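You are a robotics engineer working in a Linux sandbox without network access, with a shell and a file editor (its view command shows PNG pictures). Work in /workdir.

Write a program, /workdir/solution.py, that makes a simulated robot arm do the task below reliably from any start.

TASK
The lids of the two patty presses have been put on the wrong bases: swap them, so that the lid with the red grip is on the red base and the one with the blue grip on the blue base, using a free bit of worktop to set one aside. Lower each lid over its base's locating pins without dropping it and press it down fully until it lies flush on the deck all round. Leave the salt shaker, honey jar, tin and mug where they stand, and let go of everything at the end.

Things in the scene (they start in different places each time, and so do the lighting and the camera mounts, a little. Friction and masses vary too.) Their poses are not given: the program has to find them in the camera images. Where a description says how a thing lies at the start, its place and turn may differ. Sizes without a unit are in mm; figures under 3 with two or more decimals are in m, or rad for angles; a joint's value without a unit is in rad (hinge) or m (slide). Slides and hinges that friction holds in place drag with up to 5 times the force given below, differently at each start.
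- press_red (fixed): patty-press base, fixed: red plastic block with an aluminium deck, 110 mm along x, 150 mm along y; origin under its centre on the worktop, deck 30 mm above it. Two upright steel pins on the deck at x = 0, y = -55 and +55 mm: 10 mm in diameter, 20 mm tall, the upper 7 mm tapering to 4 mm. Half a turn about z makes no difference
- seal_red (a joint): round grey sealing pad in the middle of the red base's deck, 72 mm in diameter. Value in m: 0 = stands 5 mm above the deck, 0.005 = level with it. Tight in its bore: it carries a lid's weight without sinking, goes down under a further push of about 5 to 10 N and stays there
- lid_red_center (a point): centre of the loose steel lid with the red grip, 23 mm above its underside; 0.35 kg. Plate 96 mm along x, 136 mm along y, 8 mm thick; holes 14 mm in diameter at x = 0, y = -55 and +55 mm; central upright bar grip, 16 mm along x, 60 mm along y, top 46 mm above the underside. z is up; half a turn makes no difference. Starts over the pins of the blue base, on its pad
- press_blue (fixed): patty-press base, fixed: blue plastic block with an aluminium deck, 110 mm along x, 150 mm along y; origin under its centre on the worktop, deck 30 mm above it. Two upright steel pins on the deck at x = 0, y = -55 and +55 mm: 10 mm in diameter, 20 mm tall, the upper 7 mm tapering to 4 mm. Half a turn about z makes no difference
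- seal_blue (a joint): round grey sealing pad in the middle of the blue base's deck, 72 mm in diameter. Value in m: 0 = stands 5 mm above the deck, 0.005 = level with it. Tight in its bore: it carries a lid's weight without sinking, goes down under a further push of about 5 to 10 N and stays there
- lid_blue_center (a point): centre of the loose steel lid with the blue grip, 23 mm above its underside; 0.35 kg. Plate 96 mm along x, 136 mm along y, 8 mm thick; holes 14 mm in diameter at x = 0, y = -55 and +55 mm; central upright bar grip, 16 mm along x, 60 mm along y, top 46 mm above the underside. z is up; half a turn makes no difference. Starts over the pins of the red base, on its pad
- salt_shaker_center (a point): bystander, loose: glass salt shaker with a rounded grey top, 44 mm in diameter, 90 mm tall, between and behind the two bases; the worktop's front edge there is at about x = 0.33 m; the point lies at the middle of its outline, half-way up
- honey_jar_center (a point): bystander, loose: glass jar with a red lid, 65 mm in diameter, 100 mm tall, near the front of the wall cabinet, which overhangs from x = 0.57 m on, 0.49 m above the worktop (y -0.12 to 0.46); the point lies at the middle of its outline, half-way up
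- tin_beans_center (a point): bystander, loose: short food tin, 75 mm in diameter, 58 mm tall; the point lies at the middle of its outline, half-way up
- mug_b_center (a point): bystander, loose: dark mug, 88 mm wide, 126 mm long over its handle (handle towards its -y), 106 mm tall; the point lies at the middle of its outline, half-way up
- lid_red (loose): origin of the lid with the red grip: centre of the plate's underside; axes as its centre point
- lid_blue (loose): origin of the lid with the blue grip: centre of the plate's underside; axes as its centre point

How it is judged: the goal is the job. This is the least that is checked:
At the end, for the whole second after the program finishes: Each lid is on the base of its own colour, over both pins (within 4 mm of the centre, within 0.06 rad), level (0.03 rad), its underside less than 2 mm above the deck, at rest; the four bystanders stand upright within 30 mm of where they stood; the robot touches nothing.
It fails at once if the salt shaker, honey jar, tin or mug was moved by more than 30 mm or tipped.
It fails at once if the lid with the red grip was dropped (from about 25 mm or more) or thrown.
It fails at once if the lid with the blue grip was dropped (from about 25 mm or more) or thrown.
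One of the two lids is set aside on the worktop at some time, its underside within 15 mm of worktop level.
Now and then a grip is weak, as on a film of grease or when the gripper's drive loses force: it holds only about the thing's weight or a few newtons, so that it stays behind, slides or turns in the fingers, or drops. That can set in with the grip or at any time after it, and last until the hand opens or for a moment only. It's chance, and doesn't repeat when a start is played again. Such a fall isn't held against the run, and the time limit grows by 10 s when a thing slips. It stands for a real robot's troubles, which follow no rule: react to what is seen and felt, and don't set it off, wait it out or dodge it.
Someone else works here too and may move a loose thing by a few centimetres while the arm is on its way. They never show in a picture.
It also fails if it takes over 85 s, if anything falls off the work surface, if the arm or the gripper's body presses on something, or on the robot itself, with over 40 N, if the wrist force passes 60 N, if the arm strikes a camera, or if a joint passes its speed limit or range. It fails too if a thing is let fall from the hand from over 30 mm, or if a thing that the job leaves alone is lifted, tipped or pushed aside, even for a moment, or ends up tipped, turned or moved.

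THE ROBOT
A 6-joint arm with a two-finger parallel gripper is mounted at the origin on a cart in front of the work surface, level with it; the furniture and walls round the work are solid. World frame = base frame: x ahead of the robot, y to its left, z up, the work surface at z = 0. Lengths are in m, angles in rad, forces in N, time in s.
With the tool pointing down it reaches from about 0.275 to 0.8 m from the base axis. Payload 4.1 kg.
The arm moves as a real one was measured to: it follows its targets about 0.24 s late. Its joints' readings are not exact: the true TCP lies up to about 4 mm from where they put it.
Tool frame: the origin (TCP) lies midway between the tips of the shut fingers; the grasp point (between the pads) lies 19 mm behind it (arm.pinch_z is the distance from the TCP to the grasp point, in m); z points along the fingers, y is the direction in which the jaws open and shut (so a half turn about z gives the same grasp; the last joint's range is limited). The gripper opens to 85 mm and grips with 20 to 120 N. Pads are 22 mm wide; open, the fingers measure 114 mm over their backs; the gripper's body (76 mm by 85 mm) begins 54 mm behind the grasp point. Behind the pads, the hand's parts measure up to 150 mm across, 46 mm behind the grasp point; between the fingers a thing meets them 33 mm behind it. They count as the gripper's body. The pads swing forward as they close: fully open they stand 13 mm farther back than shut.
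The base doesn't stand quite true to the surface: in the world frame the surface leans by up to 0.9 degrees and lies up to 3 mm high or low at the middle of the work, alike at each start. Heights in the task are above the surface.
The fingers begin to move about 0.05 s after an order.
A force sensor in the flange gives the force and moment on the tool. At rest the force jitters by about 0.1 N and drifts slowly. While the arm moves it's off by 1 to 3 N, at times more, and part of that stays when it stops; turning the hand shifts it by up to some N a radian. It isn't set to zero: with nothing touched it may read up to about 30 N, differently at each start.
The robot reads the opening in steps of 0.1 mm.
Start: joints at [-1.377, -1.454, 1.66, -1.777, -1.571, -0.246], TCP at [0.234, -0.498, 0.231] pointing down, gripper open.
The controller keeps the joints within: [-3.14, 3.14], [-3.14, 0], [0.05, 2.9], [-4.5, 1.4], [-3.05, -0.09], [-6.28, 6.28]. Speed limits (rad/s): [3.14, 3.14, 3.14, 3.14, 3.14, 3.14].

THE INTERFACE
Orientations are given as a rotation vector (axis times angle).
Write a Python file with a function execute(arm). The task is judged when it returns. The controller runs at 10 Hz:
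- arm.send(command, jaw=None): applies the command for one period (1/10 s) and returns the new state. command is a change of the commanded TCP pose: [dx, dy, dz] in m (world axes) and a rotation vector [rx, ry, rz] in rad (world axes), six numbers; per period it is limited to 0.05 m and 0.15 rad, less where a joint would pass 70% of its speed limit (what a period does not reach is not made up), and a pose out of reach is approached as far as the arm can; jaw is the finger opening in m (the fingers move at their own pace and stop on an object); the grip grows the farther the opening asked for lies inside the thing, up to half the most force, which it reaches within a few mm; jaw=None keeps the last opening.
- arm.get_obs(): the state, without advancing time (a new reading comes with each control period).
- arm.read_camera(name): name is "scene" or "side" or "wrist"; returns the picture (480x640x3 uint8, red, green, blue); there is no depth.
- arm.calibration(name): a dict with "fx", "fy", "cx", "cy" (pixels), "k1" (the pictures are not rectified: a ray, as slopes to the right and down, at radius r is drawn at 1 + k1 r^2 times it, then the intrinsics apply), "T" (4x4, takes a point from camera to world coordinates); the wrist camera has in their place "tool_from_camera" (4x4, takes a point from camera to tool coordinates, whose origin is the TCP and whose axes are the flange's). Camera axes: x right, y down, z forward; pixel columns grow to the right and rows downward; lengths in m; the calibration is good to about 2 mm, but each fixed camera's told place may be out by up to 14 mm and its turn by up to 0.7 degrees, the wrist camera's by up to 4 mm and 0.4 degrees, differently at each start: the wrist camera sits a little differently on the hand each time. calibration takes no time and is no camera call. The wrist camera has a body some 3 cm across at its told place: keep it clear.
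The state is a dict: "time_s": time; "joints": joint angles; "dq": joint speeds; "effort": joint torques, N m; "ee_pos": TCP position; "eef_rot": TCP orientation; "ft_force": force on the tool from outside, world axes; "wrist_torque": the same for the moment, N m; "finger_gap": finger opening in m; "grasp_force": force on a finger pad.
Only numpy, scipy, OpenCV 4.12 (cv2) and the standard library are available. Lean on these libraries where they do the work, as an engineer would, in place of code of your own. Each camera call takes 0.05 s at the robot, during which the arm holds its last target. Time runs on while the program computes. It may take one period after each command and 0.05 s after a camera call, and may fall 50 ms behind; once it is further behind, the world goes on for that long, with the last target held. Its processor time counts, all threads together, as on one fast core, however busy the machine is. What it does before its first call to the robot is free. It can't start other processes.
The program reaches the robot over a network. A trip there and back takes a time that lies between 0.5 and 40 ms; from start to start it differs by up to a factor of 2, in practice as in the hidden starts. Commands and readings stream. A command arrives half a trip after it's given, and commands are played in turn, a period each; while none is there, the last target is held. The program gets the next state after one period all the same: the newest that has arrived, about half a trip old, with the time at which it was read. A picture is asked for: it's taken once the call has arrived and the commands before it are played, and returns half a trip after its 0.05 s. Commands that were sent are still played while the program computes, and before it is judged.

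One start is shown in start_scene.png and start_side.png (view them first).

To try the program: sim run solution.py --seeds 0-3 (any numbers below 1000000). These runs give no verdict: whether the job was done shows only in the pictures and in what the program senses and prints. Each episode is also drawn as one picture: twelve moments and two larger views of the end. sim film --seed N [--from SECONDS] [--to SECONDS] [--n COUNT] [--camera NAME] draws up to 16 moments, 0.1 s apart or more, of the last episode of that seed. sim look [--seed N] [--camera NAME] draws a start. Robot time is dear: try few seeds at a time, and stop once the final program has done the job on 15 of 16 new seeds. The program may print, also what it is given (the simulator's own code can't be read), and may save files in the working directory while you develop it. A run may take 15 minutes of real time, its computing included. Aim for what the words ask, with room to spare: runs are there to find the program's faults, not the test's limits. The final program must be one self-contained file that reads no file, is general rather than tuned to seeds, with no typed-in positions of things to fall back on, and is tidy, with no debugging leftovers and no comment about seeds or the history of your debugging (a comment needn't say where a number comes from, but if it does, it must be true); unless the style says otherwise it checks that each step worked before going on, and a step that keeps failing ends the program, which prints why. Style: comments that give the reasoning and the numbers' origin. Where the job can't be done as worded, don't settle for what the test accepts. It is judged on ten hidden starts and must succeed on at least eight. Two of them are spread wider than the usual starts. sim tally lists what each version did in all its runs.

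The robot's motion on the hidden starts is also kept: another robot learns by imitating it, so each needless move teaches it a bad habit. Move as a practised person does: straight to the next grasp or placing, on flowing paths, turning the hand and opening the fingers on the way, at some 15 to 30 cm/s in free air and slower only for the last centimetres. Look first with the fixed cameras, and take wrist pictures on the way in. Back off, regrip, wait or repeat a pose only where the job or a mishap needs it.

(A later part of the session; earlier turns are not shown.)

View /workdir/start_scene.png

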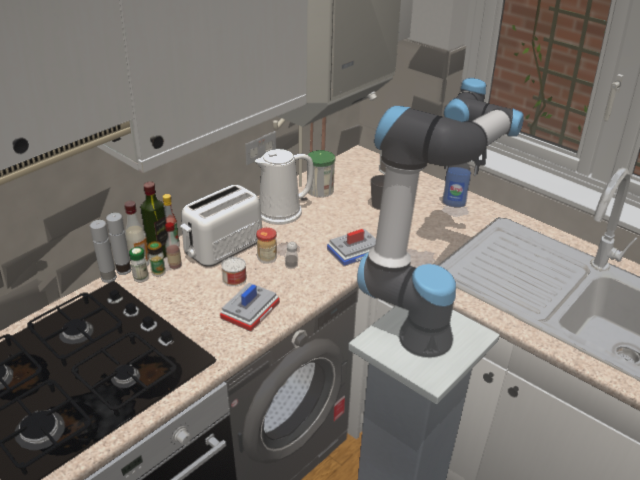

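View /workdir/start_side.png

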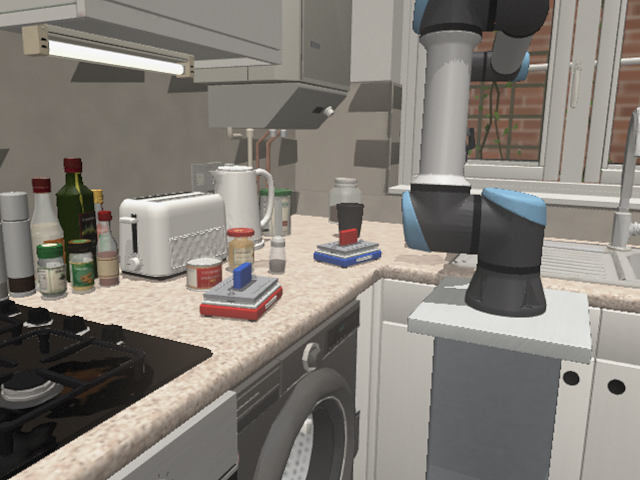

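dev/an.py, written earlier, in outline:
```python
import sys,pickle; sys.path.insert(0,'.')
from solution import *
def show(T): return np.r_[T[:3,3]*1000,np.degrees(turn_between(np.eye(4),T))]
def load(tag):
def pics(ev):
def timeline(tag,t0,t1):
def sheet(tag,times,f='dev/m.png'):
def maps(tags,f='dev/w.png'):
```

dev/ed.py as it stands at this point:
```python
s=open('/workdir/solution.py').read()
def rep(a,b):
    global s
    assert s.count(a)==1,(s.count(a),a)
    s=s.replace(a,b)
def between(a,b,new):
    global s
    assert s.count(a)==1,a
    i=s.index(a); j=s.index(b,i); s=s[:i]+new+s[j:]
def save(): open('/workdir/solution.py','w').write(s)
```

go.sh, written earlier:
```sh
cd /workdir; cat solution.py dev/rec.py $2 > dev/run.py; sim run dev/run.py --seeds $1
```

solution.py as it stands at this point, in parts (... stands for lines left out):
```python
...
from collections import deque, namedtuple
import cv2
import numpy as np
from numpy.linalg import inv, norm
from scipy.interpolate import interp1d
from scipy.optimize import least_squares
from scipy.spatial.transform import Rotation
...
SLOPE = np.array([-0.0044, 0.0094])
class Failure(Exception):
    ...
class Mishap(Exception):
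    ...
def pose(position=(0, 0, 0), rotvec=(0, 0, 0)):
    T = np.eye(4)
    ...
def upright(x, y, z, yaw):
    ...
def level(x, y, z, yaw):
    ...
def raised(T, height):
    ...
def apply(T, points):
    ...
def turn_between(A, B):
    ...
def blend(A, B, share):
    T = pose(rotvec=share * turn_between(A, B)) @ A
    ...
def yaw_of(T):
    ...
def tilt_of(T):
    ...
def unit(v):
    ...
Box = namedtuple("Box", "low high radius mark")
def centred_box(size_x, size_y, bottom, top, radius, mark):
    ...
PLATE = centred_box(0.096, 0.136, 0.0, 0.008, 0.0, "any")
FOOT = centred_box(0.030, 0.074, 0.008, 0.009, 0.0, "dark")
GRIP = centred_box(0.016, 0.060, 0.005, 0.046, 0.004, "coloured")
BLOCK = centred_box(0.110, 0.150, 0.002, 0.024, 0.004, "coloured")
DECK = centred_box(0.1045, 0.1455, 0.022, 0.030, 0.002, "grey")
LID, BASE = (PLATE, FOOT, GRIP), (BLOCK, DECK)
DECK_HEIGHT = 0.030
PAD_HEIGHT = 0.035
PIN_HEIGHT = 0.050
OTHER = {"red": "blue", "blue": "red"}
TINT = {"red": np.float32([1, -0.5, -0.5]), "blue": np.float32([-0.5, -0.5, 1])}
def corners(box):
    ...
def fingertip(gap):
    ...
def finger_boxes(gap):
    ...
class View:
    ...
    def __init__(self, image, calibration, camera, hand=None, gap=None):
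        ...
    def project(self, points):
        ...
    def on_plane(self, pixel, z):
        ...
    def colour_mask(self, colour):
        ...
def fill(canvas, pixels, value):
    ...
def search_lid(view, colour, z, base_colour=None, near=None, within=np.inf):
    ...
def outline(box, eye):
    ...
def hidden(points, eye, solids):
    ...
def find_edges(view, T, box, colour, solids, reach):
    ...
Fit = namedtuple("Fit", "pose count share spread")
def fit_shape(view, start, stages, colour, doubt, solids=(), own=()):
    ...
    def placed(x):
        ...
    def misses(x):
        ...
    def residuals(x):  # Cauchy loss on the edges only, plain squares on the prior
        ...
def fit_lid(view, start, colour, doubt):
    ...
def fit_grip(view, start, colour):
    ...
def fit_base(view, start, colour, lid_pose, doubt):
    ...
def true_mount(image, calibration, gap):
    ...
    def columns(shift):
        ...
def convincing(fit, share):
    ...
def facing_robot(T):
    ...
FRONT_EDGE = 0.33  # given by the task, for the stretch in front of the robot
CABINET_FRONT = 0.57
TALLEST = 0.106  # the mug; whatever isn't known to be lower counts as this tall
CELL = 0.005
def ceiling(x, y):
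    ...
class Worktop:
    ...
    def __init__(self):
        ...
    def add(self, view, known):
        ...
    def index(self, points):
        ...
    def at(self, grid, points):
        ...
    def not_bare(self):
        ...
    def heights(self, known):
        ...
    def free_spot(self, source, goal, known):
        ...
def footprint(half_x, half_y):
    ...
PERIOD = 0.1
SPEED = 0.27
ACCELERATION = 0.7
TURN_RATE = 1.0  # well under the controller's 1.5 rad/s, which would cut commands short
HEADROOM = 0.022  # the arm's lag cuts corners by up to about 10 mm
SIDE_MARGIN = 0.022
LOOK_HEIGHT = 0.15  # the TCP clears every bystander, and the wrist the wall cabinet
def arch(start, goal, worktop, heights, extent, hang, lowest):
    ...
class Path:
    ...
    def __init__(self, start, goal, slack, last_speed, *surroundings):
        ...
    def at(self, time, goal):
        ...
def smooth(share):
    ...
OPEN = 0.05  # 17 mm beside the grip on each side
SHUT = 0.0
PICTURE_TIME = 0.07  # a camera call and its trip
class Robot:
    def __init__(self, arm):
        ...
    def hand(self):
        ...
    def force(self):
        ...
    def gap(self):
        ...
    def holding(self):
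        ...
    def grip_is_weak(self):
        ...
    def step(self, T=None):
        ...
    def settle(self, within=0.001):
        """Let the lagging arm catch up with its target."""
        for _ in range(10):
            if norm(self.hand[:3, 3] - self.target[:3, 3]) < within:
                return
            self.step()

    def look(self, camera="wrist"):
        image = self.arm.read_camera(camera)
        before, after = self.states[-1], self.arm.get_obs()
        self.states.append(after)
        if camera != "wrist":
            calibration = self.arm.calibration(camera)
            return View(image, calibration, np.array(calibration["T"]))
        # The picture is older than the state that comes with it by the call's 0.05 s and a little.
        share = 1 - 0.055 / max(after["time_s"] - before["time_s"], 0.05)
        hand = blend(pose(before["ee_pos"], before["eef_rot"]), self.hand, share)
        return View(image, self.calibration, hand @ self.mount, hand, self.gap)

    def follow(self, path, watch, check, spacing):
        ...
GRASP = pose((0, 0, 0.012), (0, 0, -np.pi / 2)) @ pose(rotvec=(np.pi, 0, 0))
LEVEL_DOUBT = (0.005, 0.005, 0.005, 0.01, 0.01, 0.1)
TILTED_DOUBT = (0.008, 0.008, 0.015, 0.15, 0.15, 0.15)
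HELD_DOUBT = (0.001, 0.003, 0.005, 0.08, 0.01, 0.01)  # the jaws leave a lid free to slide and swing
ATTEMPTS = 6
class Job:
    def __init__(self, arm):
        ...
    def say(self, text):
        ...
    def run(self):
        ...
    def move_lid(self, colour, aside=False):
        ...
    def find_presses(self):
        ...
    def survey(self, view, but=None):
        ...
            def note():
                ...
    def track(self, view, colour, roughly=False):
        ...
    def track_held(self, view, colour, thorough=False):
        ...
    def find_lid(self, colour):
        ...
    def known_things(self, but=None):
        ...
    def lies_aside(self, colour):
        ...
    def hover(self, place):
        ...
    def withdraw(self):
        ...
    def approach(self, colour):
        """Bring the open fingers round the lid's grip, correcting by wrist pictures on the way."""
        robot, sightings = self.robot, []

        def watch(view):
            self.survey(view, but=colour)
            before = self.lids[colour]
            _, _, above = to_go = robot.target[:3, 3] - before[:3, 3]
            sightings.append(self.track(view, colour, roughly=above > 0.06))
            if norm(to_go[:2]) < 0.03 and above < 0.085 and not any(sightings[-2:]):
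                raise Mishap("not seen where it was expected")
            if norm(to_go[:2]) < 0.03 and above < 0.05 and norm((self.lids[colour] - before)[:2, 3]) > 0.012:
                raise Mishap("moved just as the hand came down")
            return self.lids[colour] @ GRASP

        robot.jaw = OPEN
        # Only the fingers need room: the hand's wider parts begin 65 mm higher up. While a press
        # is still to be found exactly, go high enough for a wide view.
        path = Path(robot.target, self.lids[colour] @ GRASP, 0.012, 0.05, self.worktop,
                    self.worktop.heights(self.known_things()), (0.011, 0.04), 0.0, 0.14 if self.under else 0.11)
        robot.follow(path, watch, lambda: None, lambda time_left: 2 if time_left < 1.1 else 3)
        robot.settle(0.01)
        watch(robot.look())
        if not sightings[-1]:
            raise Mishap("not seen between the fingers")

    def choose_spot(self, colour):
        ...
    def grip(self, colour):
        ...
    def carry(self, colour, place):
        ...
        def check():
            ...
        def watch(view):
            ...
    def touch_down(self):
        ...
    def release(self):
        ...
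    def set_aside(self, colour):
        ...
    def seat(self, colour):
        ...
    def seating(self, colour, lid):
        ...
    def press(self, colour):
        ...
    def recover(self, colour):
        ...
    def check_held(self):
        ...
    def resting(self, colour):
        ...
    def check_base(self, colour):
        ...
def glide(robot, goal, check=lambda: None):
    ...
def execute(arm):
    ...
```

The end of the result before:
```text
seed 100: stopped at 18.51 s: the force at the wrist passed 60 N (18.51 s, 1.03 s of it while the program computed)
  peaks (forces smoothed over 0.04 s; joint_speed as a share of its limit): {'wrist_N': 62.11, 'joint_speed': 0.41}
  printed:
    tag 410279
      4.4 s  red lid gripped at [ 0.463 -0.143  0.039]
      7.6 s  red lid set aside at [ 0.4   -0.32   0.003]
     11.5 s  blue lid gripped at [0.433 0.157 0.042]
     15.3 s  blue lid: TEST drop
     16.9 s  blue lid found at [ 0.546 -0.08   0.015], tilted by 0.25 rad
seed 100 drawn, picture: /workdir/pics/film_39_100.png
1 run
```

```bash
cd /workdir && python3 dev/an.py t 410279 14 19; python3 dev/an.py s 410279 14.6 15.5 16.0 16.9 17.3 17.7 18.0 18.4; sim film --seed 100 --from 14.5 --to 18.5 --n 12 --camera side
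```

View /workdir/dev/m.png

```text
14.08 [ 475.5 -121.1   82.4] [ 473.8 -116.5  111.3] v125 F[ 1.   0.6 -2.2] gap 15.2 60
14.17       held blue True [-0.  -0.4  1.2 -0.   0.  -0. ] 
14.27 [ 475.5 -121.    75.1] [ 475.1 -120.1   92.1] v107 F[ 1.1  0.2 -3. ] gap 15.2 60
14.37 [ 475.5 -121.    71.3] [ 475.3 -120.6   85.2] v 69 F[ 0.5  0.2 -2.7] gap 15.2 60
14.47 [ 475.5 -121.    68.7] [ 475.4 -120.8   79.2] v 60 F[ 0.8 -0.1 -2.2] gap 15.2 60
14.57 [ 475.5 -121.    68.7] [ 475.4 -120.9   74.6] v 46 F[ 0.7  0.1 -2.3] gap 15.2 60
14.67 [ 475.5 -121.    68.7] [ 475.3 -120.9   71.4] v 31 F[ 0.2  0.2 -2.4] gap 15.2 60
14.77 [ 475.5 -121.    68.7] [ 475.3 -120.9   69.9] v 16 F[ 0.4  1.  -2.3] gap 15.2 60
14.87 [ 475.5 -121.    68.7] [ 475.3 -120.9   69.1] v  7 F[-0.2  0.9 -2.4] gap 15.2 60
14.97 [ 475.5 -121.    68.7] [ 475.3 -120.9   68.8] v  3 F[-0.2  0.8  0.6] gap 17.7 0
15.07 [ 475.5 -121.    68.7] [ 475.5 -120.9   68.8] v  2 F[ 0.6  1.2 -0.3] gap 29.8 0
15.17 [ 475.5 -121.    68.7] [ 475.5 -120.9   68.7] v  1 F[ 0.4  1.  -0.2] gap 30.0 0
15.27 [ 475.5 -121.    68.7] [ 475.5 -120.9   68.7] v  0 F[ 0.6  1.2 -0.2] gap 30.0 0
15.37 [ 475.5 -121.    68.7] [ 475.5 -120.9   68.7] v  0 F[ 0.9  0.7 -0.6] gap 32.5 0
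15.47 [ 475.5 -121.    68.7] [ 475.5 -121.    68.7] v  0 F[0.1 0.7 0.2] gap 47.0 0
15.54       track blue False [ 475.5 -121.    68.3    0.6    0.1   42. ] [[-0.9 -0.4 -0.2 13. ]]
15.64 [ 475.5 -121.    71.5] [ 475.6 -120.9   68.8] v  1 F[1.5 1.1 0.2] gap 50.0 1
15.74 [ 475.5 -121.    79. ] [ 475.5 -120.9   69.4] v  6 F[ 0.9  1.1 -0.5] gap 50.0 0
15.84 [ 475.5 -121.    89.8] [ 475.4 -120.8   72. ] v 26 F[ 1.1  1.4 -0.8] gap 50.0 0
15.94 [ 475.5 -121.   102.6] [ 475.5 -120.9   77.7] v 57 F[ 1.4  1.5 -1.2] gap 50.0 0
16.04 [ 475.5 -121.   116.1] [ 475.6 -121.    86.3] v 87 F[ 0.5  0.6 -0.4] gap 50.0 0
16.14 [ 475.5 -121.   128.9] [ 475.7 -121.1   97.3] v109 F[ 0.3 -0.2  0.5] gap 50.0 0
16.24 [ 475.5 -121.   139.7] [ 475.8 -121.2  109.3] v121 F[ 0.2  1.1 -0.2] gap 50.0 0
16.34 [ 475.5 -121.   147.2] [ 475.9 -121.2  121.4] v121 F[0.8 1.2 0.7] gap 50.0 0
16.44 [ 475.5 -121.   150. ] [ 475.9 -121.2  132.2] v108 F[ 1.  -0.1  0.9] gap 50.0 0
16.54 [ 475.5 -121.   150. ] [ 475.8 -121.2  140.4] v 82 F[1.  0.4 0.4] gap 50.0 0
16.64 [ 475.5 -121.   150. ] [ 475.7 -121.1  145.4] v 50 F[1.5 0.9 0.1] gap 50.0 0
16.74 [ 475.5 -121.   150. ] [ 475.6 -121.   147.9] v 25 F[0.7 0.5 0.1] gap 50.0 0
16.84 [ 475.5 -121.   150. ] [ 475.6 -121.   149.1] v 12 F[0.5 0.5 0. ] gap 50.0 0
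17.23 [ 479.3 -118.8  148.9] [ 475.6 -121.   150. ] v  2 F[ 0.5  0.6 -0.1] gap 50.0 0
17.33 [ 488.1 -113.8  146.2] [ 476.4 -120.5  149.7] v 10 F[0.5 0.5 0.5] gap 50.0 0
17.43 [ 504.4 -104.5  141.4] [ 479.8 -118.6  148.7] v 39 F[-1.1 -0.7  0.8] gap 50.0 0
17.52       track blue True [547.2 -79.4  14.   -3.3  14.3  29.1] [[-0.9 -0.4 -0.2 13. ]]
17.62 [523.6 -93.7 134.9] [ 494.3 -110.6  144.6] v 93 F[-0.3  0.4  0.2] gap 50.0 0
17.72 [541.9 -83.3 123.9] [ 503.8 -105.4  141.7] v112 F[-0.4 -0.1  2.5] gap 50.0 0
17.79       track blue True [547.  -79.2  13.2  -2.6  13.5  29. ] [[-0.9 -0.4 -0.2 13. ]]
17.95 [557.3 -74.3 102.8] [532.2 -89.6 129. ] v149 F[-0.1 -0.1  1.6] gap 50.0 0
18.05 [562.  -71.5  80.3] [541.2 -84.4 121.8] v127 F[-0.6  1.6  2.6] gap 50.0 0
18.12       track blue True [547.  -79.2  13.2  -2.6  13.5  29. ] [[-0.9 -0.4 -0.2 13. ]]
18.29 [557.  -74.1  58.1] [557.8 -74.3  90.7] v152 F[ 0.5 -0.   0.8] gap 50.0 0
18.39 [553.3 -76.   41.7] [559.3 -73.5  80.1] v108 F[1.2 0.1 1.3] gap 50.0 0
18.48       track blue True [545.5 -79.2  12.8  -3.4  14.2  29.4] [[-0.9 -0.4 -0.2 13. ]]
picture: /workdir/pics/part_0_100.png
```

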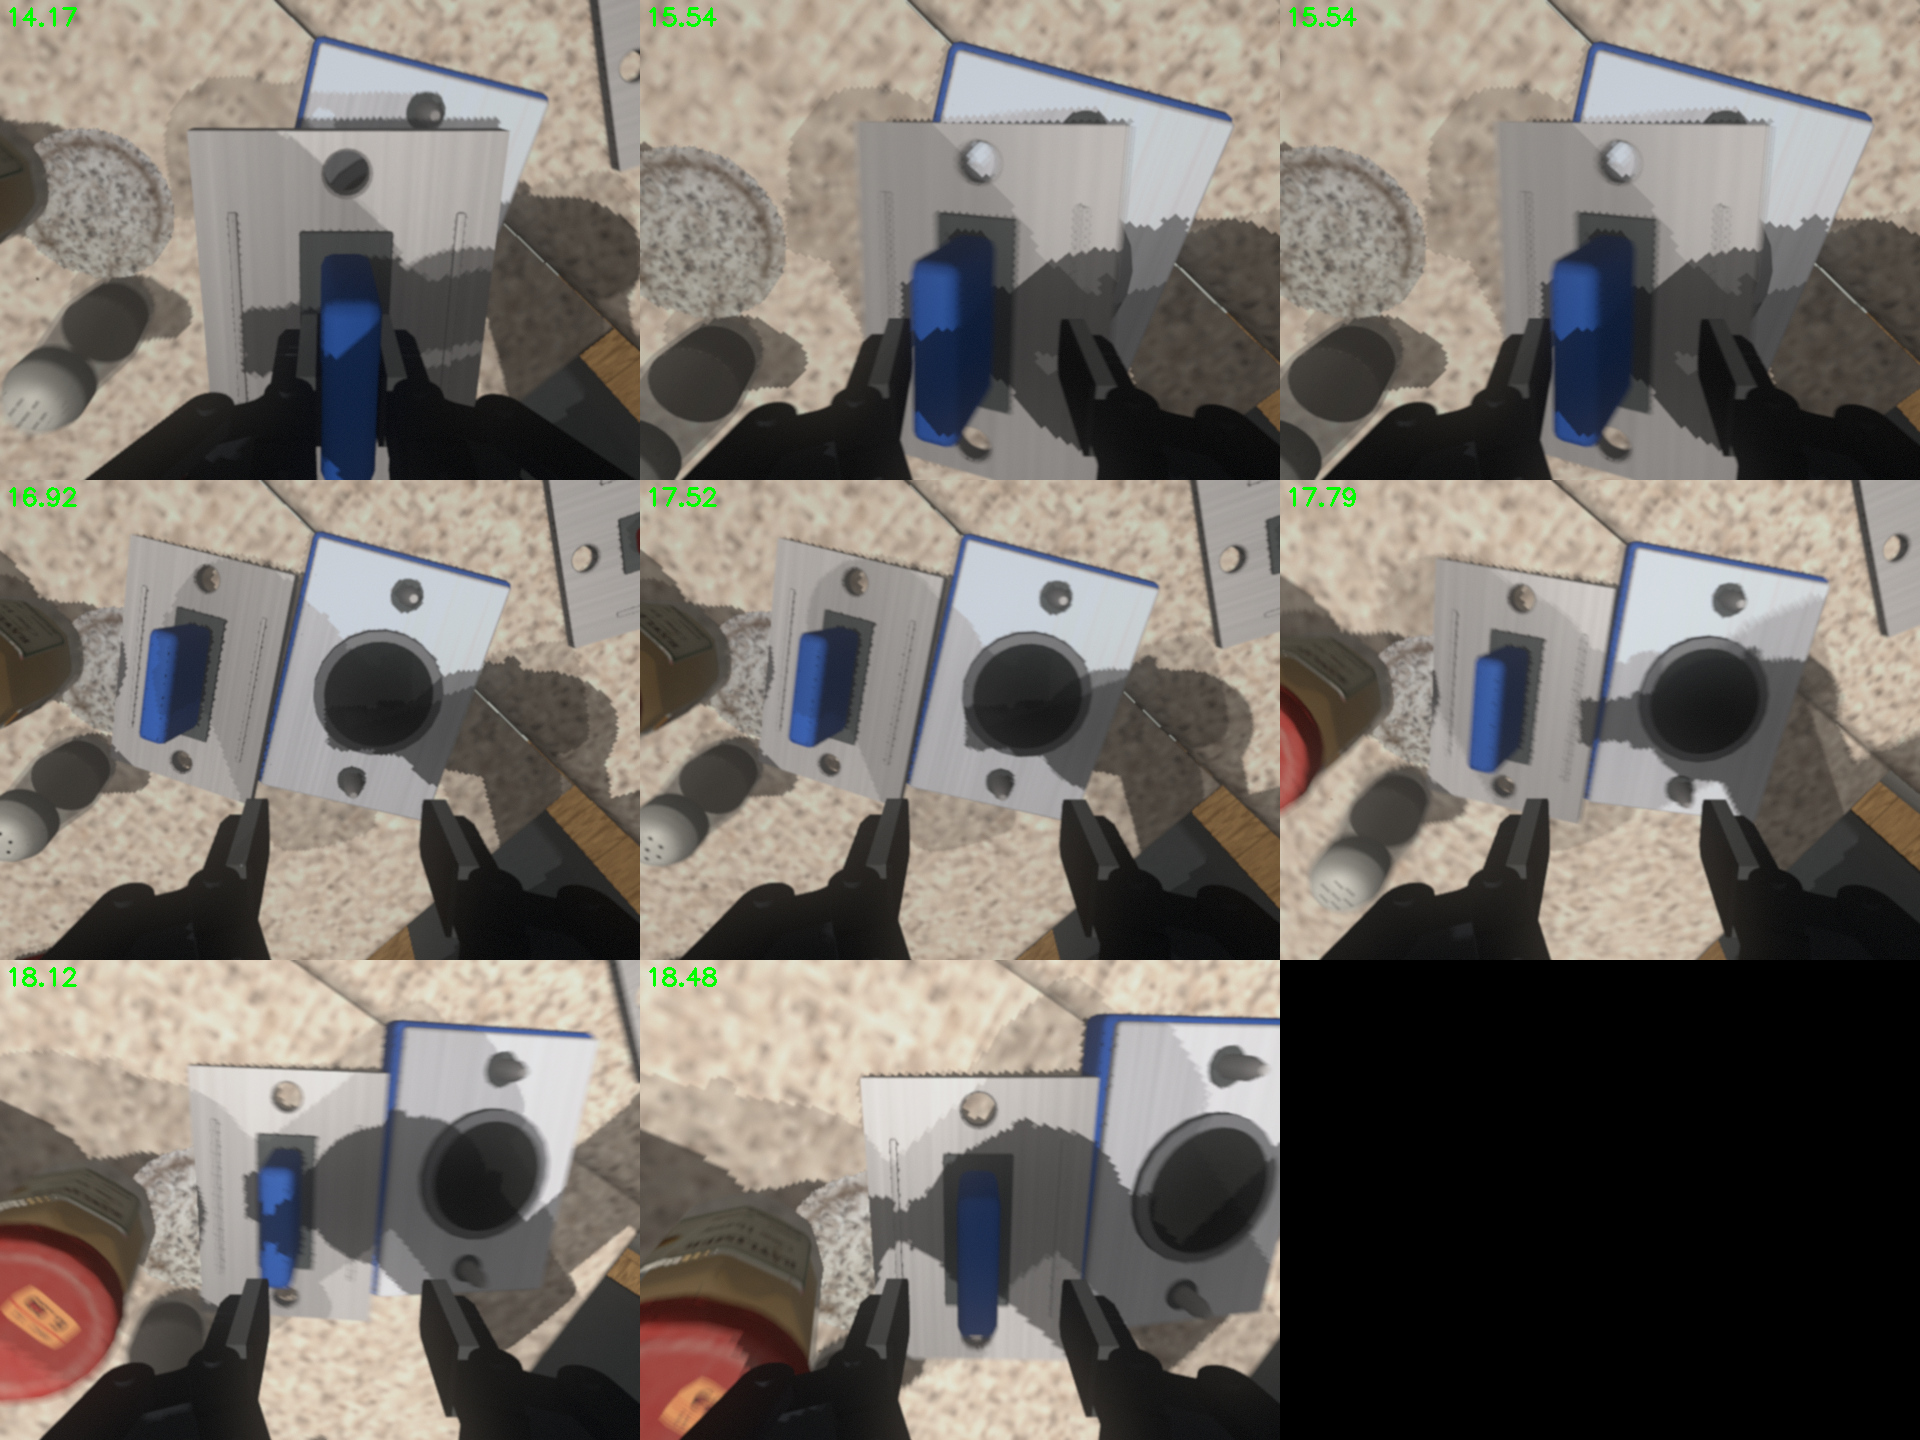

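```bash
cd /workdir && sim film --seed 100 --from 17.9 --to 18.5 --n 4 --camera side; python3 -c "
import sys; sys.path.insert(0,'dev')
from an import *
cal,ev,n=load('410279')
for e in ev[-8:]:
    if e[0]!='pic': o=e[-1]; print(o['time_s'],o['ee_pos']*1e3,o['ft_force'],o['wrist_torque'])"
```

View /workdir/pics/film_39_100.png

```text
picture: /workdir/pics/part_1_100.png
17.95 [532.2 -89.6 129. ] [ 5.9 -7.4 -1.9] [ 0.1 -0.4  0.1]
18.05 [541.2 -84.4 121.8] [ 5.4 -5.7 -0.9] [ 0.1 -0.4  0.1]
18.125 [548.4 -80.4 112.1] [ 7.3 -6.5 -2. ] [ 0.1 -0.5  0.1]
18.2917 [557.8 -74.3  90.7] [ 6.5 -7.4 -2.7] [ 0.1 -0.5  0.1]
18.3917 [559.3 -73.5  80.1] [ 7.2 -7.2 -2.3] [ 0.1 -0.5  0.1]
18.475 [558.2 -74.   68.3] [ 2.7 -5.3 18.4] [ 0.5  0.1 -0. ]
```

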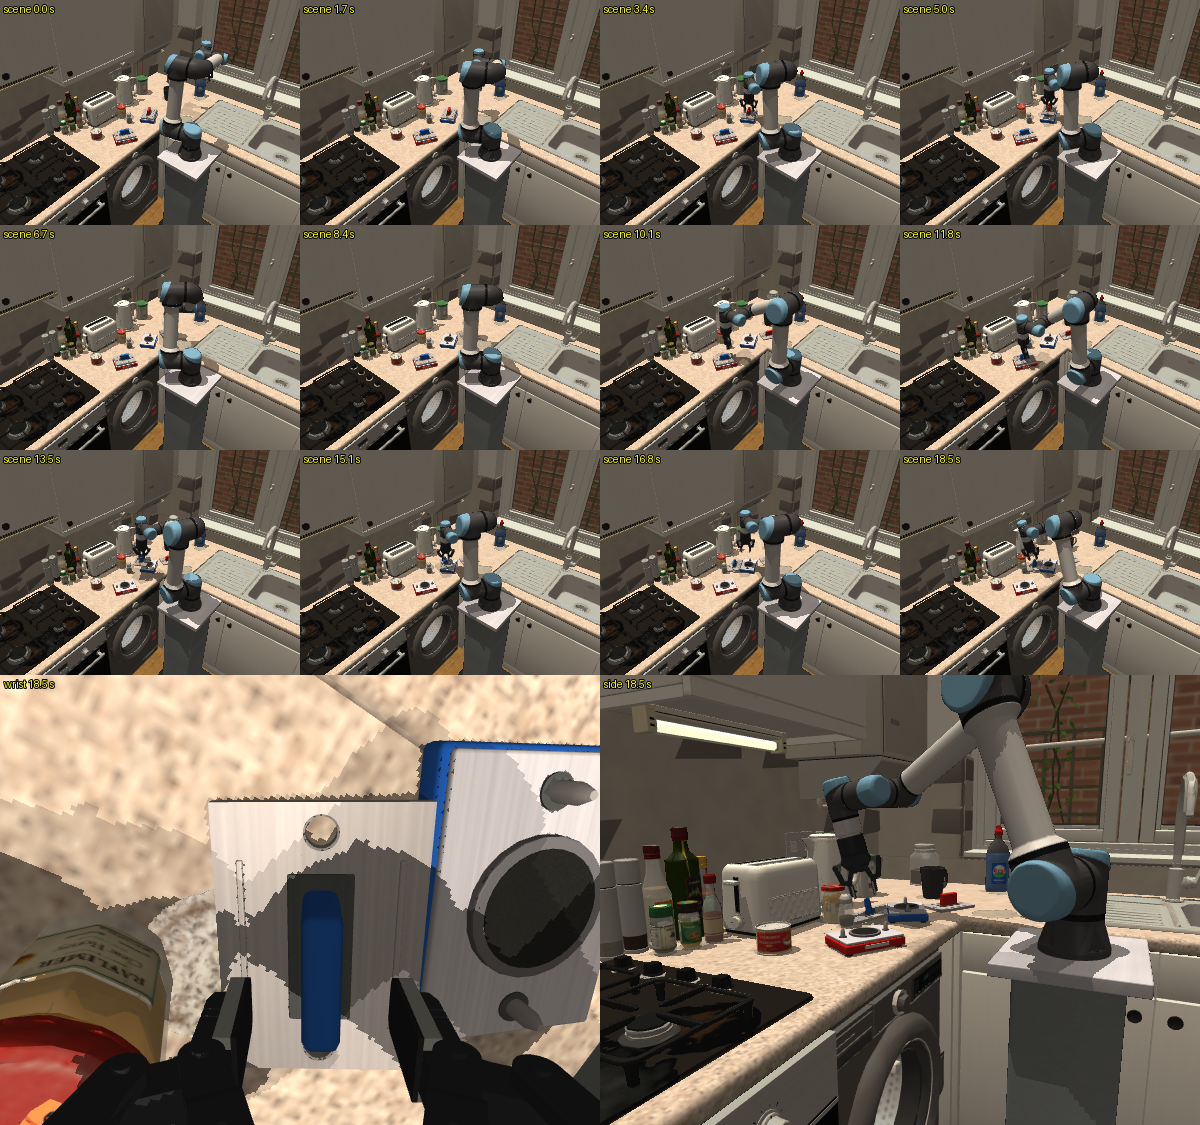

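```bash
cd /workdir && (cat dev/tilt.py; echo "OFF=(-0.0,0.10,0.045,0.3)") > dev/t_a.py; bash dev/go.sh 11 dev/t_a.py
```

```text
seed 11: ran (31.96 s, 0.53 s of it while the program computed)
  peaks (forces smoothed over 0.04 s; joint_speed as a share of its limit): {'wrist_N': 28.43, 'joint_speed': 0.37}
  printed:
    tag 671507
      4.3 s  red lid gripped at [ 0.428 -0.09   0.038]
      7.0 s  red lid set aside at [ 0.37  -0.26   0.002]
     10.8 s  blue lid gripped at [0.455 0.194 0.041]
     14.5 s  blue lid: TEST drop
     16.9 s  blue lid gripped at [0.469 0.033 0.022]
     20.4 s  blue lid pressed home with 20 N: 0.5 mm off centre, -0.2 mm above the deck
     23.5 s  red lid gripped at [ 0.37  -0.26   0.002]
     29.4 s  red lid pressed home with 20 N: 2.1 mm off centre, -1.3 mm above the deck
     30.6 s  done: both lids lie flush on their own bases
seed 11 drawn, picture: /workdir/pics/film_40_11.png
1 run
```

```bash
cd /workdir && python3 dev/an.py t 671507 14.3 20.6;  python3 dev/an.py t 671507 26 29.6; python3 dev/an.py s 671507 15.0 16.0 16.9 17.5 19.0 20.4 23.5 27 29.4
```

View /workdir/dev/m.png

```text
14.37 [471.    0.5  60.9] [471.    0.6  60.9] v  1 F[-0.6  0.6  0.8] gap 30.0 0
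14.47 [471.    0.5  60.9] [471.    0.6  60.9] v  0 F[-1.1  0.5  1. ] gap 30.0 0
14.57 [471.    0.5  60.9] [471.    0.6  60.9] v  0 F[-0.7  0.5  1.1] gap 32.5 0
14.67 [471.    0.5  60.9] [471.    0.6  60.9] v  0 F[-0.6  0.4  1. ] gap 47.0 0
14.75       track blue True [468.5  32.2  22.5 -11.5   5.4  -6.7] [[ 0.9  1.7  0.  64. ]]
14.85 [471.    0.5  65.4] [471.    0.6  60.9] v  0 F[-0.9  0.6  1. ] gap 50.0 0
14.95 [471.    0.5  76.9] [470.9   0.6  62. ] v 10 F[-0.5  0.3  0.5] gap 50.0 0
15.05 [471.    1.   98.7] [470.9   0.6  66.2] v 42 F[-0.8  0.1 -0.5] gap 50.0 0
15.12       track blue True [468.5  32.3  23.2 -11.5   5.4  -6.7] [[ 0.9  1.7  0.  64. ]]
15.22 [472.5  13.5 109.3] [471.4   0.7  84.5] v105 F[-1.6 -0.3  0.1] gap 50.0 0
15.32 [474.2  28.4 110.5] [471.6   3.6  94.1] v100 F[-1.3 -1.3 -0.6] gap 50.0 0
15.40       track blue True [468.3  32.6  22.5 -11.6   5.5  -6.7] [[ 0.9  1.7  0.  64. ]]
15.50 [475.7  43.  104.1] [473.1  17.7 105. ] v102 F[-1.1 -0.   0.6] gap 50.0 0
15.60 [475.   45.1  85.6] [474.   26.4 106.2] v 88 F[0.  0.8 2. ] gap 50.0 0
15.68       track blue True [468.3  32.9  21.6 -11.7   5.5  -6.7] [[ 0.9  1.7  0.  64. ]]
15.78 [472.7  41.   62.2] [474.9  39.5  94.9] v 95 F[-0.2  0.1  1.9] gap 50.0 0
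15.88 [471.1  38.   47.2] [474.9  41.6  84.8] v103 F[-0.8  0.3  2.5] gap 50.0 0
15.97       track blue True [468.2  32.3  20.5 -11.7   5.6  -6.6] [[ 0.9  1.7  0.  64. ]]
16.07 [469.9  35.5  36. ] [472.6  39.7  60.4] v134 F[0.1 0.8 0.8] gap 50.0 0
16.17 [469.5  34.7  32.2] [471.7  38.3  50.9] v 97 F[0.4 0.6 0.9] gap 50.0 0
16.27 [469.5  34.7  32.2] [470.8  36.7  42.6] v 85 F[ 0.1  0.  -0.2] gap 50.0 0
16.37 [469.5  34.7  32.2] [470.1  35.7  37.3] v 55 F[0.3 0.8 0.7] gap 50.0 0
16.44       track blue True [468.7  33.   22.3 -11.7   5.4  -6.7] [[ 0.9  1.7  0.  64. ]]
16.54 [470.   35.4  34. ] [469.7  34.9  33.5] v 22 F[-0.7  0.2  0.5] gap 47.6 0
16.64 [470.   35.4  34. ] [469.7  35.   33.1] v  3 F[-0.5  1.   0.6] gap 33.0 0
16.74 [470.   35.4  34. ] [469.8  35.2  33.4] v  4 F[-0.6  0.7  0.6] gap 18.0 0
16.84 [470.   35.4  34. ] [469.9  35.3  33.7] v  3 F[-0.8 -0.1 -0.6] gap 15.2 61
16.92       held blue True [ 0.  -0.  -0.1  0.  -0.  -0. ] 
17.02 [470.   35.4  38.5] [469.9  35.3  33.8] v  1 F[-0.3 -0.5 -2. ] gap 15.2 61
17.12 [470.   35.4  50. ] [469.7  35.4  34.8] v 10 F[-0.7 -0.6 -3.8] gap 15.2 61
17.22 [470.   35.4  76.1] [469.6  35.4  39. ] v 42 F[-0.6 -1.  -4.2] gap 15.2 61
17.30       held blue True [ 0.  -0.  -0.2  0.  -0.  -0. ] 
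17.40 [468.2  33.9  97.9] [470.3  35.4  60.5] v117 F[-0.4  0.6 -2.7] gap 15.2 61
17.50 [458.1  24.8 109.4] [469.7  35.   73.3] v128 F[ 0.2  0.8 -3.3] gap 15.2 61
17.60 [441.1   4.4 118.6] [466.9  32.3  87.8] v150 F[ 1.9  2.5 -3.3] gap 15.2 61
17.68       held blue True [ 0.  -0.  -0.2  0.  -0.  -0. ] 
17.78 [430.2 -17.  121.4] [452.   15.6 108.9] v168 F[ 0.4  1.4 -1.6] gap 15.2 61
17.88 [425.5 -33.5 121. ] [444.    4.5 114.8] v149 F[ 0.   0.7 -1.2] gap 15.2 61
17.98 [423.4 -59.  117.4] [436.2 -10.  118.1] v168 F[-0.8  0.9 -2.7] gap 15.2 61
18.06       held blue True [ 0. -0.  0.  0. -0. -0.] 
18.16 [426.2 -83.1 108.5] [427.6 -39.8 118.1] v178 F[-2.  -0.4 -2.7] gap 15.2 60
18.26 [427.8 -90.   96.9] [426.3 -55.2 115.6] v157 F[-0.9  1.4 -3.2] gap 15.2 61
18.36 [427.7 -89.8  78.4] [426.7 -70.3 109.5] v162 F[-0.6 -0.9 -1.6] gap 15.2 61
18.43       held blue True [ 0.  -0.  -0.1  0.  -0.  -0. ] 
18.53 [427.6 -89.7  66.1] [427.4 -84.5  91. ] v133 F[-0.6 -0.8 -3.3] gap 15.2 60
18.63 [427.6 -89.6  59.6] [427.6 -87.4  81.5] v100 F[-1.9  0.3 -3. ] gap 15.2 61
18.73 [427.6 -89.6  53.5] [427.6 -88.7  72.3] v 93 F[-1.1  1.2 -2. ] gap 15.2 60
18.81       held blue True [ 0.  -0.  -0.2  0.  -0.  -0. ] 
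18.91 [427.5 -89.5  49.5] [427.4 -89.3  59.8] v 71 F[-0.3  0.8 -2.8] gap 15.2 60
19.01 [427.5 -89.5  49.5] [427.4 -89.4  55.5] v 44 F[-1.5  0.8 -2.6] gap 15.2 60
19.11 [427.5 -89.5  49.5] [427.4 -89.4  52.4] v 31 F[-1.6  0.2 -2.6] gap 15.2 60
19.19       held blue True [ 0.  -0.  -0.2  0.  -0.  -0. ] 
19.29 [427.5 -89.5  48.3] [427.5 -89.5  50.3] v 12 F[-1.7  1.5  6.9] gap 15.2 62
19.39 [427.5 -89.5  47.1] [427.7 -89.7  49.9] v  5 F[-2.4  1.4  9.2] gap 15.2 62
19.49 [427.5 -89.5  45.9] [427.8 -89.7  49. ] v  8 F[-2.4  1.5  9.7] gap 15.2 62
19.59 [427.5 -89.5  44.9] [427.8 -89.7  48. ] v 10 F[-2.2  1.   9.7] gap 15.2 62
19.69 [427.5 -89.5  44.9] [427.7 -89.7  46.9] v 11 F[-1.9  1.   9.2] gap 15.2 62
19.79 [427.5 -89.5  44.9] [427.7 -89.7  46.1] v  8 F[-2.2  0.6  9.2] gap 15.2 62
19.89 [427.5 -89.5  44.7] [427.7 -89.7  45.7] v  5 F[-1.8  0.4  9.2] gap 15.2 62
19.99 [427.5 -89.5  44.3] [427.8 -89.7  45.5] v  2 F[-1.9  1.4 12.7] gap 15.2 63
20.09 [427.5 -89.4  44.1] [427.9 -89.7  45.4] v  2 F[-2.6  1.8 17. ] gap 15.2 63
20.17       held blue True [ 0.  -0.   0.3  0.  -0.  -0. ] 
20.27 [427.5 -89.4  45.3] [428.  -89.8  45.1] v  2 F[-0.8  0.1  0. ] gap 17.7 0
20.37 [427.5 -89.4  45.3] [427.4 -89.4  44.6] v  8 F[-1.   0.3  0.1] gap 32.2 0
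20.54 [427.5 -89.4  49.8] [427.5 -89.4  45.1] v  3 F[-1.   0.4 -0.2] gap 50.0 0
26.03 [457.1 194.3  78.8] [454.9 175.9 119.5] v205 F[-1.1  1.2 -4.3] gap 15.2 58
26.12       held red True [-0.1 -0.1  0.4  0.   0.  -0. ] 
26.22 [457.  194.4  67.1] [456.6 189.6  93. ] v163 F[-1.   0.4 -4.3] gap 15.2 58
26.32 [457.  194.4  61. ] [456.9 192.2  82.7] v107 F[-1.2  0.4 -2.7] gap 15.2 58
26.42 [457.  194.5  55.1] [456.9 193.4  73.3] v 94 F[-0.7  0.5 -3.7] gap 15.2 58
26.49       held red True [-0.1 -0.1  0.5  0.   0.  -0. ] 
26.59 [457.  194.5  51.8] [456.8 194.2  61.2] v 70 F[-1.2  0.5 -3.4] gap 15.2 58
26.69 [457.  194.5  51.8] [456.8 194.3  57.1] v 41 F[-1.6  0.2 -3.9] gap 15.2 58
26.79 [457.  194.5  51.8] [456.7 194.4  54.2] v 29 F[-0.6  0.4 -3.2] gap 15.2 58
26.87       held red True [-0.1 -0.1  0.5  0.   0.  -0. ] 
26.97 [457.  194.5  50.6] [457.2 194.5  52.7] v  9 F[-3.1 -0.1  8.3] gap 15.2 60
27.07 [456.9 194.5  49.4] [457.2 194.5  52.2] v  5 F[-3.4 -0.1  8.5] gap 15.2 60
27.17 [456.9 194.5  48.2] [457.2 194.6  51.4] v  8 F[-3.4  0.   8.8] gap 15.2 60
27.27 [456.9 194.5  47.2] [457.2 194.6  50.3] v 10 F[-2.9 -0.1  9.2] gap 15.2 60
27.37 [456.9 194.5  47.2] [457.2 194.6  49.3] v 11 F[-2.8  0.1  8.8] gap 15.2 60
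27.47 [456.8 194.5  47.2] [457.2 194.6  48.4] v  8 F[-2.7  0.5  8.3] gap 15.2 60
27.57 [456.8 194.5  47. ] [457.2 194.6  48. ] v  4 F[-2.6 -0.   7.7] gap 15.2 60
27.67 [456.8 194.5  46.6] [457.2 194.5  47.8] v  2 F[-3.4 -0.6 10.6] gap 15.2 61
27.77 [456.8 194.5  46.4] [457.3 194.6  47.7] v  2 F[-3.3  0.2 11. ] gap 15.2 61
27.87 [456.8 194.5  46.3] [457.3 194.6  47.4] v  2 F[-2.6  0.3 11.1] gap 15.2 62
27.97 [456.7 194.5  46. ] [457.3 194.6  47.2] v  2 F[-2.9  0.7 11.4] gap 15.2 62
28.07 [456.7 194.5  45.8] [457.3 194.6  47. ] v  2 F[-2.7  0.9 12. ] gap 15.2 62
28.17 [456.7 194.5  45.6] [457.3 194.6  46.8] v  2 F[-2.2  1.1 11.5] gap 15.2 63
28.27 [456.7 194.5  45.4] [457.3 194.6  46.6] v  2 F[-2.5  0.9 11.9] gap 15.2 63
28.37 [456.7 194.5  45.2] [457.3 194.6  46.5] v  2 F[-2.4  1.1 12.3] gap 15.2 64
28.47 [456.7 194.5  45.1] [457.3 194.7  46.3] v  2 F[-2.6  1.4 12.2] gap 15.2 64
28.57 [456.6 194.5  44.9] [457.3 194.7  46.1] v  2 F[-2.8  1.5 12.5] gap 15.2 65
28.67 [456.6 194.5  44.7] [457.3 194.7  45.9] v  2 F[-2.4  1.2 12.2] gap 15.4 65
28.77 [456.6 194.5  44.5] [457.2 194.7  45.7] v  2 F[-1.8  1.6 11.6] gap 15.4 65
28.87 [456.6 194.5  44.3] [457.2 194.7  45.5] v  2 F[-1.5  1.  11.4] gap 15.4 65
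28.97 [456.6 194.5  44.1] [457.2 194.7  45.3] v  2 F[-1.3  0.5 11.6] gap 15.4 65
29.07 [456.6 194.5  43.9] [457.2 194.7  45.2] v  1 F[-3.9 -0.1 17.1] gap 15.4 68
29.15       held red True [-0.1 -0.1  3.   0.   0.  -0. ] 
29.25 [456.6 194.5  45.2] [457.3 194.6  45. ] v  1 F[ 3.1 -2.4  9.8] gap 17.6 4
29.35 [456.6 194.5  45.2] [456.8 194.5  44.5] v  7 F[-1.6  0.4  0.8] gap 32.4 0
29.53 [456.6 194.5  48.2] [456.6 194.5  44.9] v  2 F[-1.4  0.2  1.3] gap 50.0 0
```

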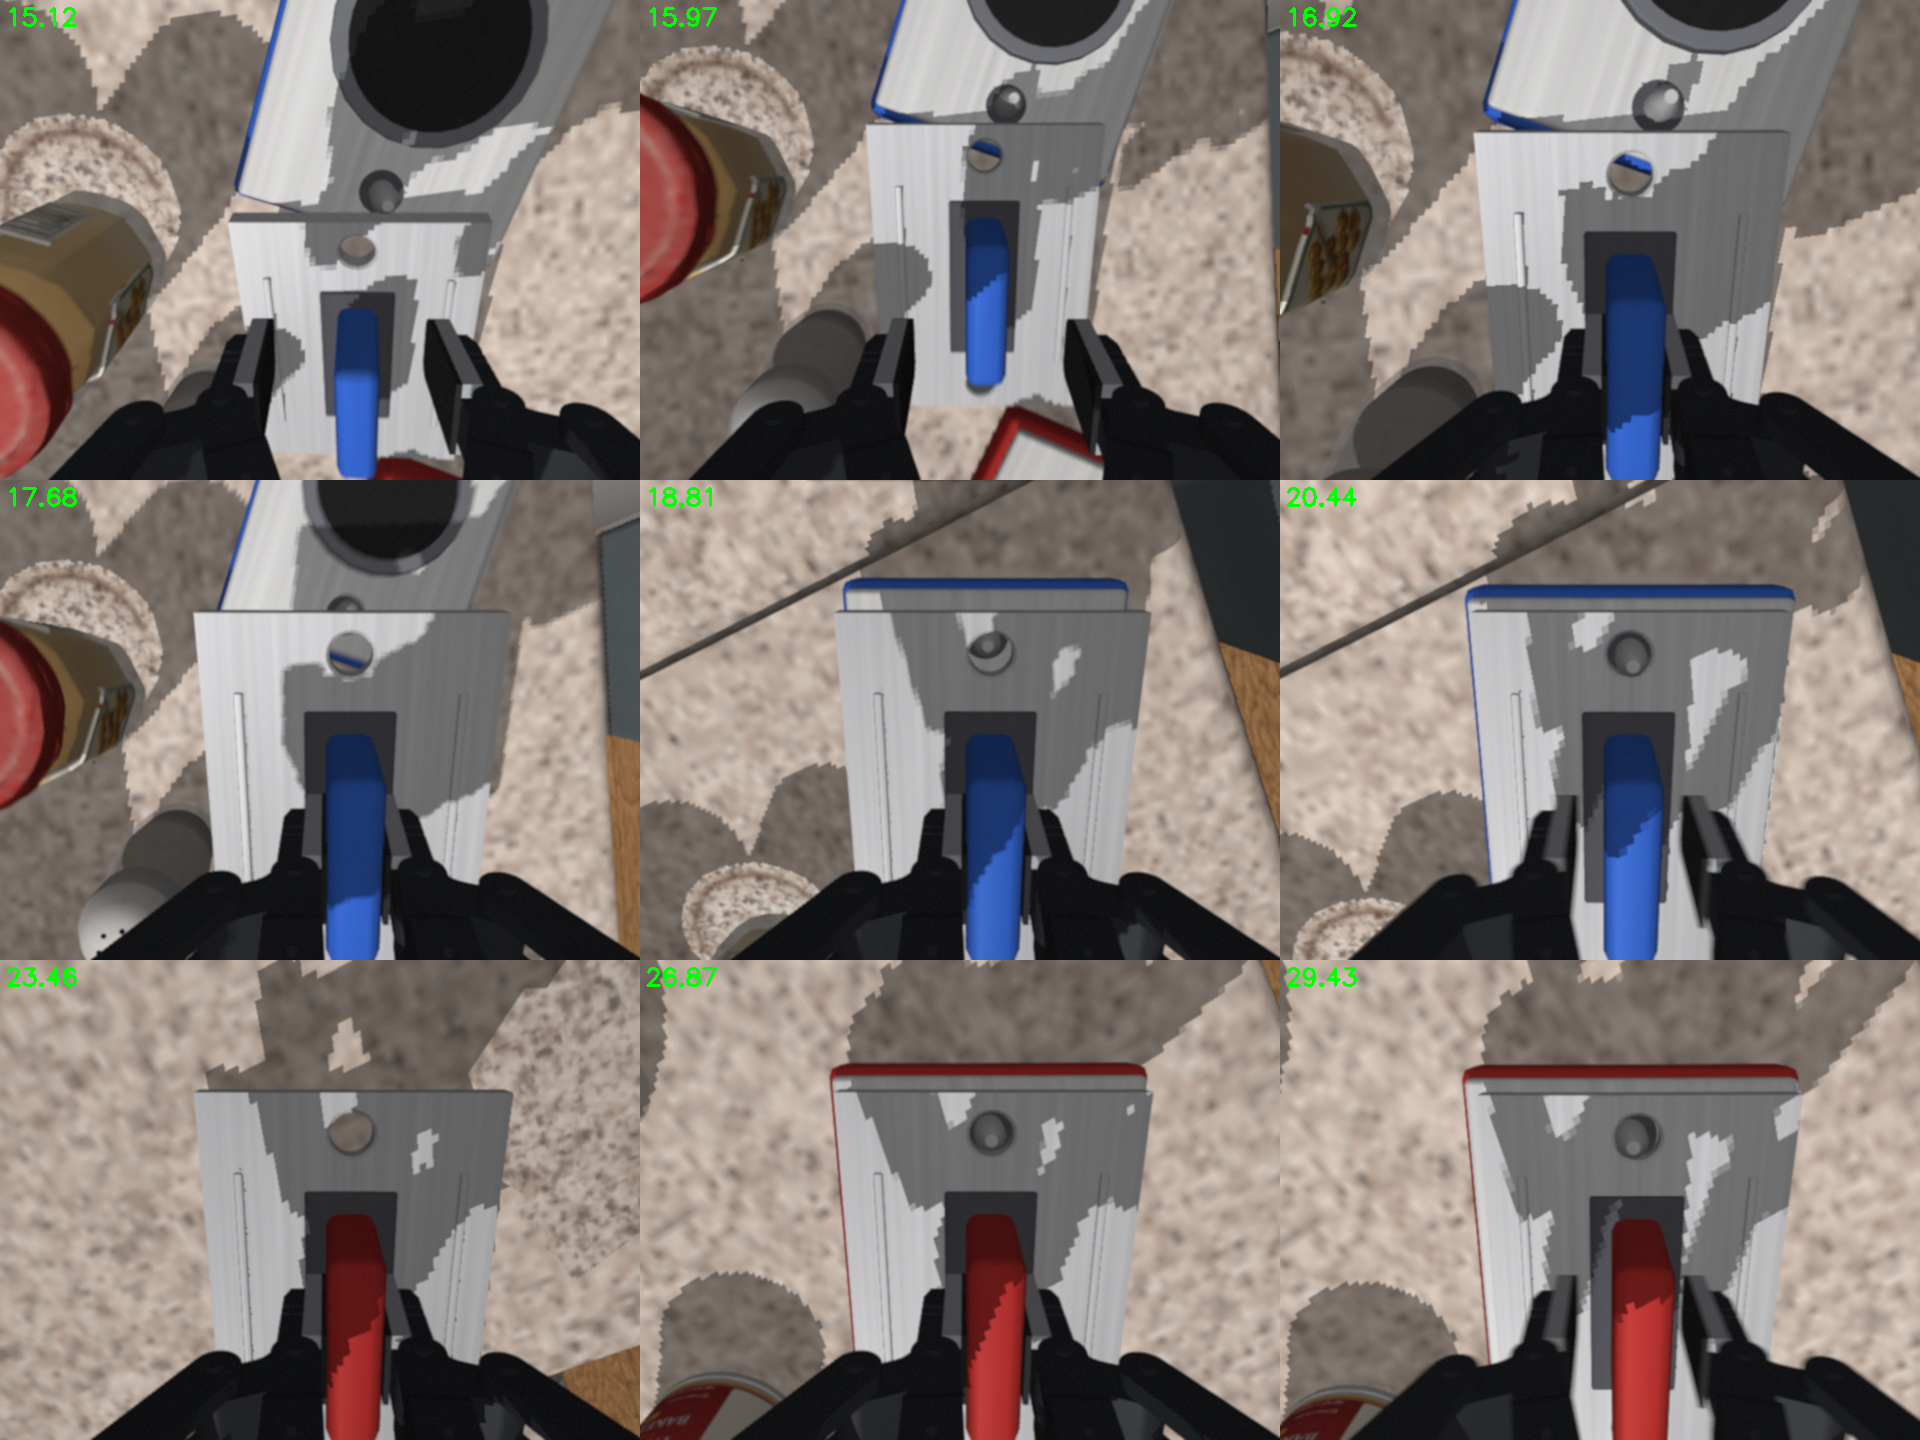

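```bash
cd /workdir/dev && cat > e10.py <<'E'
from ed import *
rep("""            return self.lids[colour] @ GRASP

        robot.jaw = OPEN
""","""            return raised(self.lids[colour], short) @ GRASP

        robot.jaw = OPEN
        heights, short = self.worktop.heights(self.known_things()), 0.0
        if colour in self.fallen:
            # It may lie so close to something tall that the knuckles, 60 mm up and 72 mm out,
            # could meet it. Stop short by that much, and feel the rest of the way.
            knuckles = apply(raised(self.lids[colour], 0.06), footprint(0.072, 0.02))
            short = max((self.worktop.at(heights, knuckles) - knuckles[:, 2]).max(), 0.0)
""")
rep("""        # Only the fingers need room: the hand's wider parts begin 65 mm higher up. While a press
        # is still to be found exactly, go high enough for a wide view.
        path = Path(robot.target, self.lids[colour] @ GRASP, 0.012, 0.05, self.worktop,
                    self.worktop.heights(self.known_things()), (0.011, 0.04), 0.0, 0.14 if self.under else 0.11)
        robot.follow(path, watch, lambda: None, lambda time_left: 2 if time_left < 1.1 else 3)
        robot.settle(0.01)
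""","""        # On the way, only the fingers need room: the hand's wider parts are higher up. While a
        # press is still to be found exactly, go high enough for a wide view.
        path = Path(robot.target, raised(self.lids[colour], short) @ GRASP, 0.012, 0.05,
                    self.worktop, heights, (0.011, 0.04), 0.0, 0.14 if self.under else 0.11)
        robot.follow(path, watch, lambda: None, lambda time_left: 2 if time_left < 1.1 else 3)
        if short and not robot.feel_towards(self.lids[colour] @ GRASP):
            self.withdraw()
            raise Failure(f"the {colour} lid lies too close to something for the hand to get at it")
        robot.settle(0.01)
""")
rep('''    def look(self, camera="wrist"):
''','''    def feel_towards(self, goal):
        """Go along the tool's axis to goal, unless something is in the way. The target leads the
        hand by only 1.4 mm, which keeps the force of a touch under 40 N."""
        self.settle(0.002)
        rest = self.force
        for _ in range(200):
            z = (inv(goal) @ self.hand)[2, 3]
            if z > -0.002 or norm(self.force - rest) > 6:
                return z > -0.002
            self.step(goal @ pose((0, 0, z + 0.0014)))
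        return False

    def look(self, camera="wrist"):
''')
save()
E
python3 e10.py; cd ..;  bash dev/go.sh 100 dev/t_b.py
```

```text
seed 100: ran (22.71 s, 1.04 s of it while the program computed)
  peaks (forces smoothed over 0.04 s; joint_speed as a share of its limit): {'wrist_N': 9.28, 'joint_speed': 0.41}
  printed:
    tag 410279
      4.4 s  red lid gripped at [ 0.463 -0.143  0.039]
      7.6 s  red lid set aside at [ 0.4   -0.32   0.003]
     11.5 s  blue lid gripped at [0.433 0.157 0.042]
     15.2 s  blue lid: TEST drop
     16.9 s  blue lid found at [ 0.547 -0.079  0.015], tilted by 0.25 rad
    stopped: the blue lid lies too close to something for the hand to get at it
seed 100 drawn, picture: /workdir/pics/film_41_100.png
1 run
```

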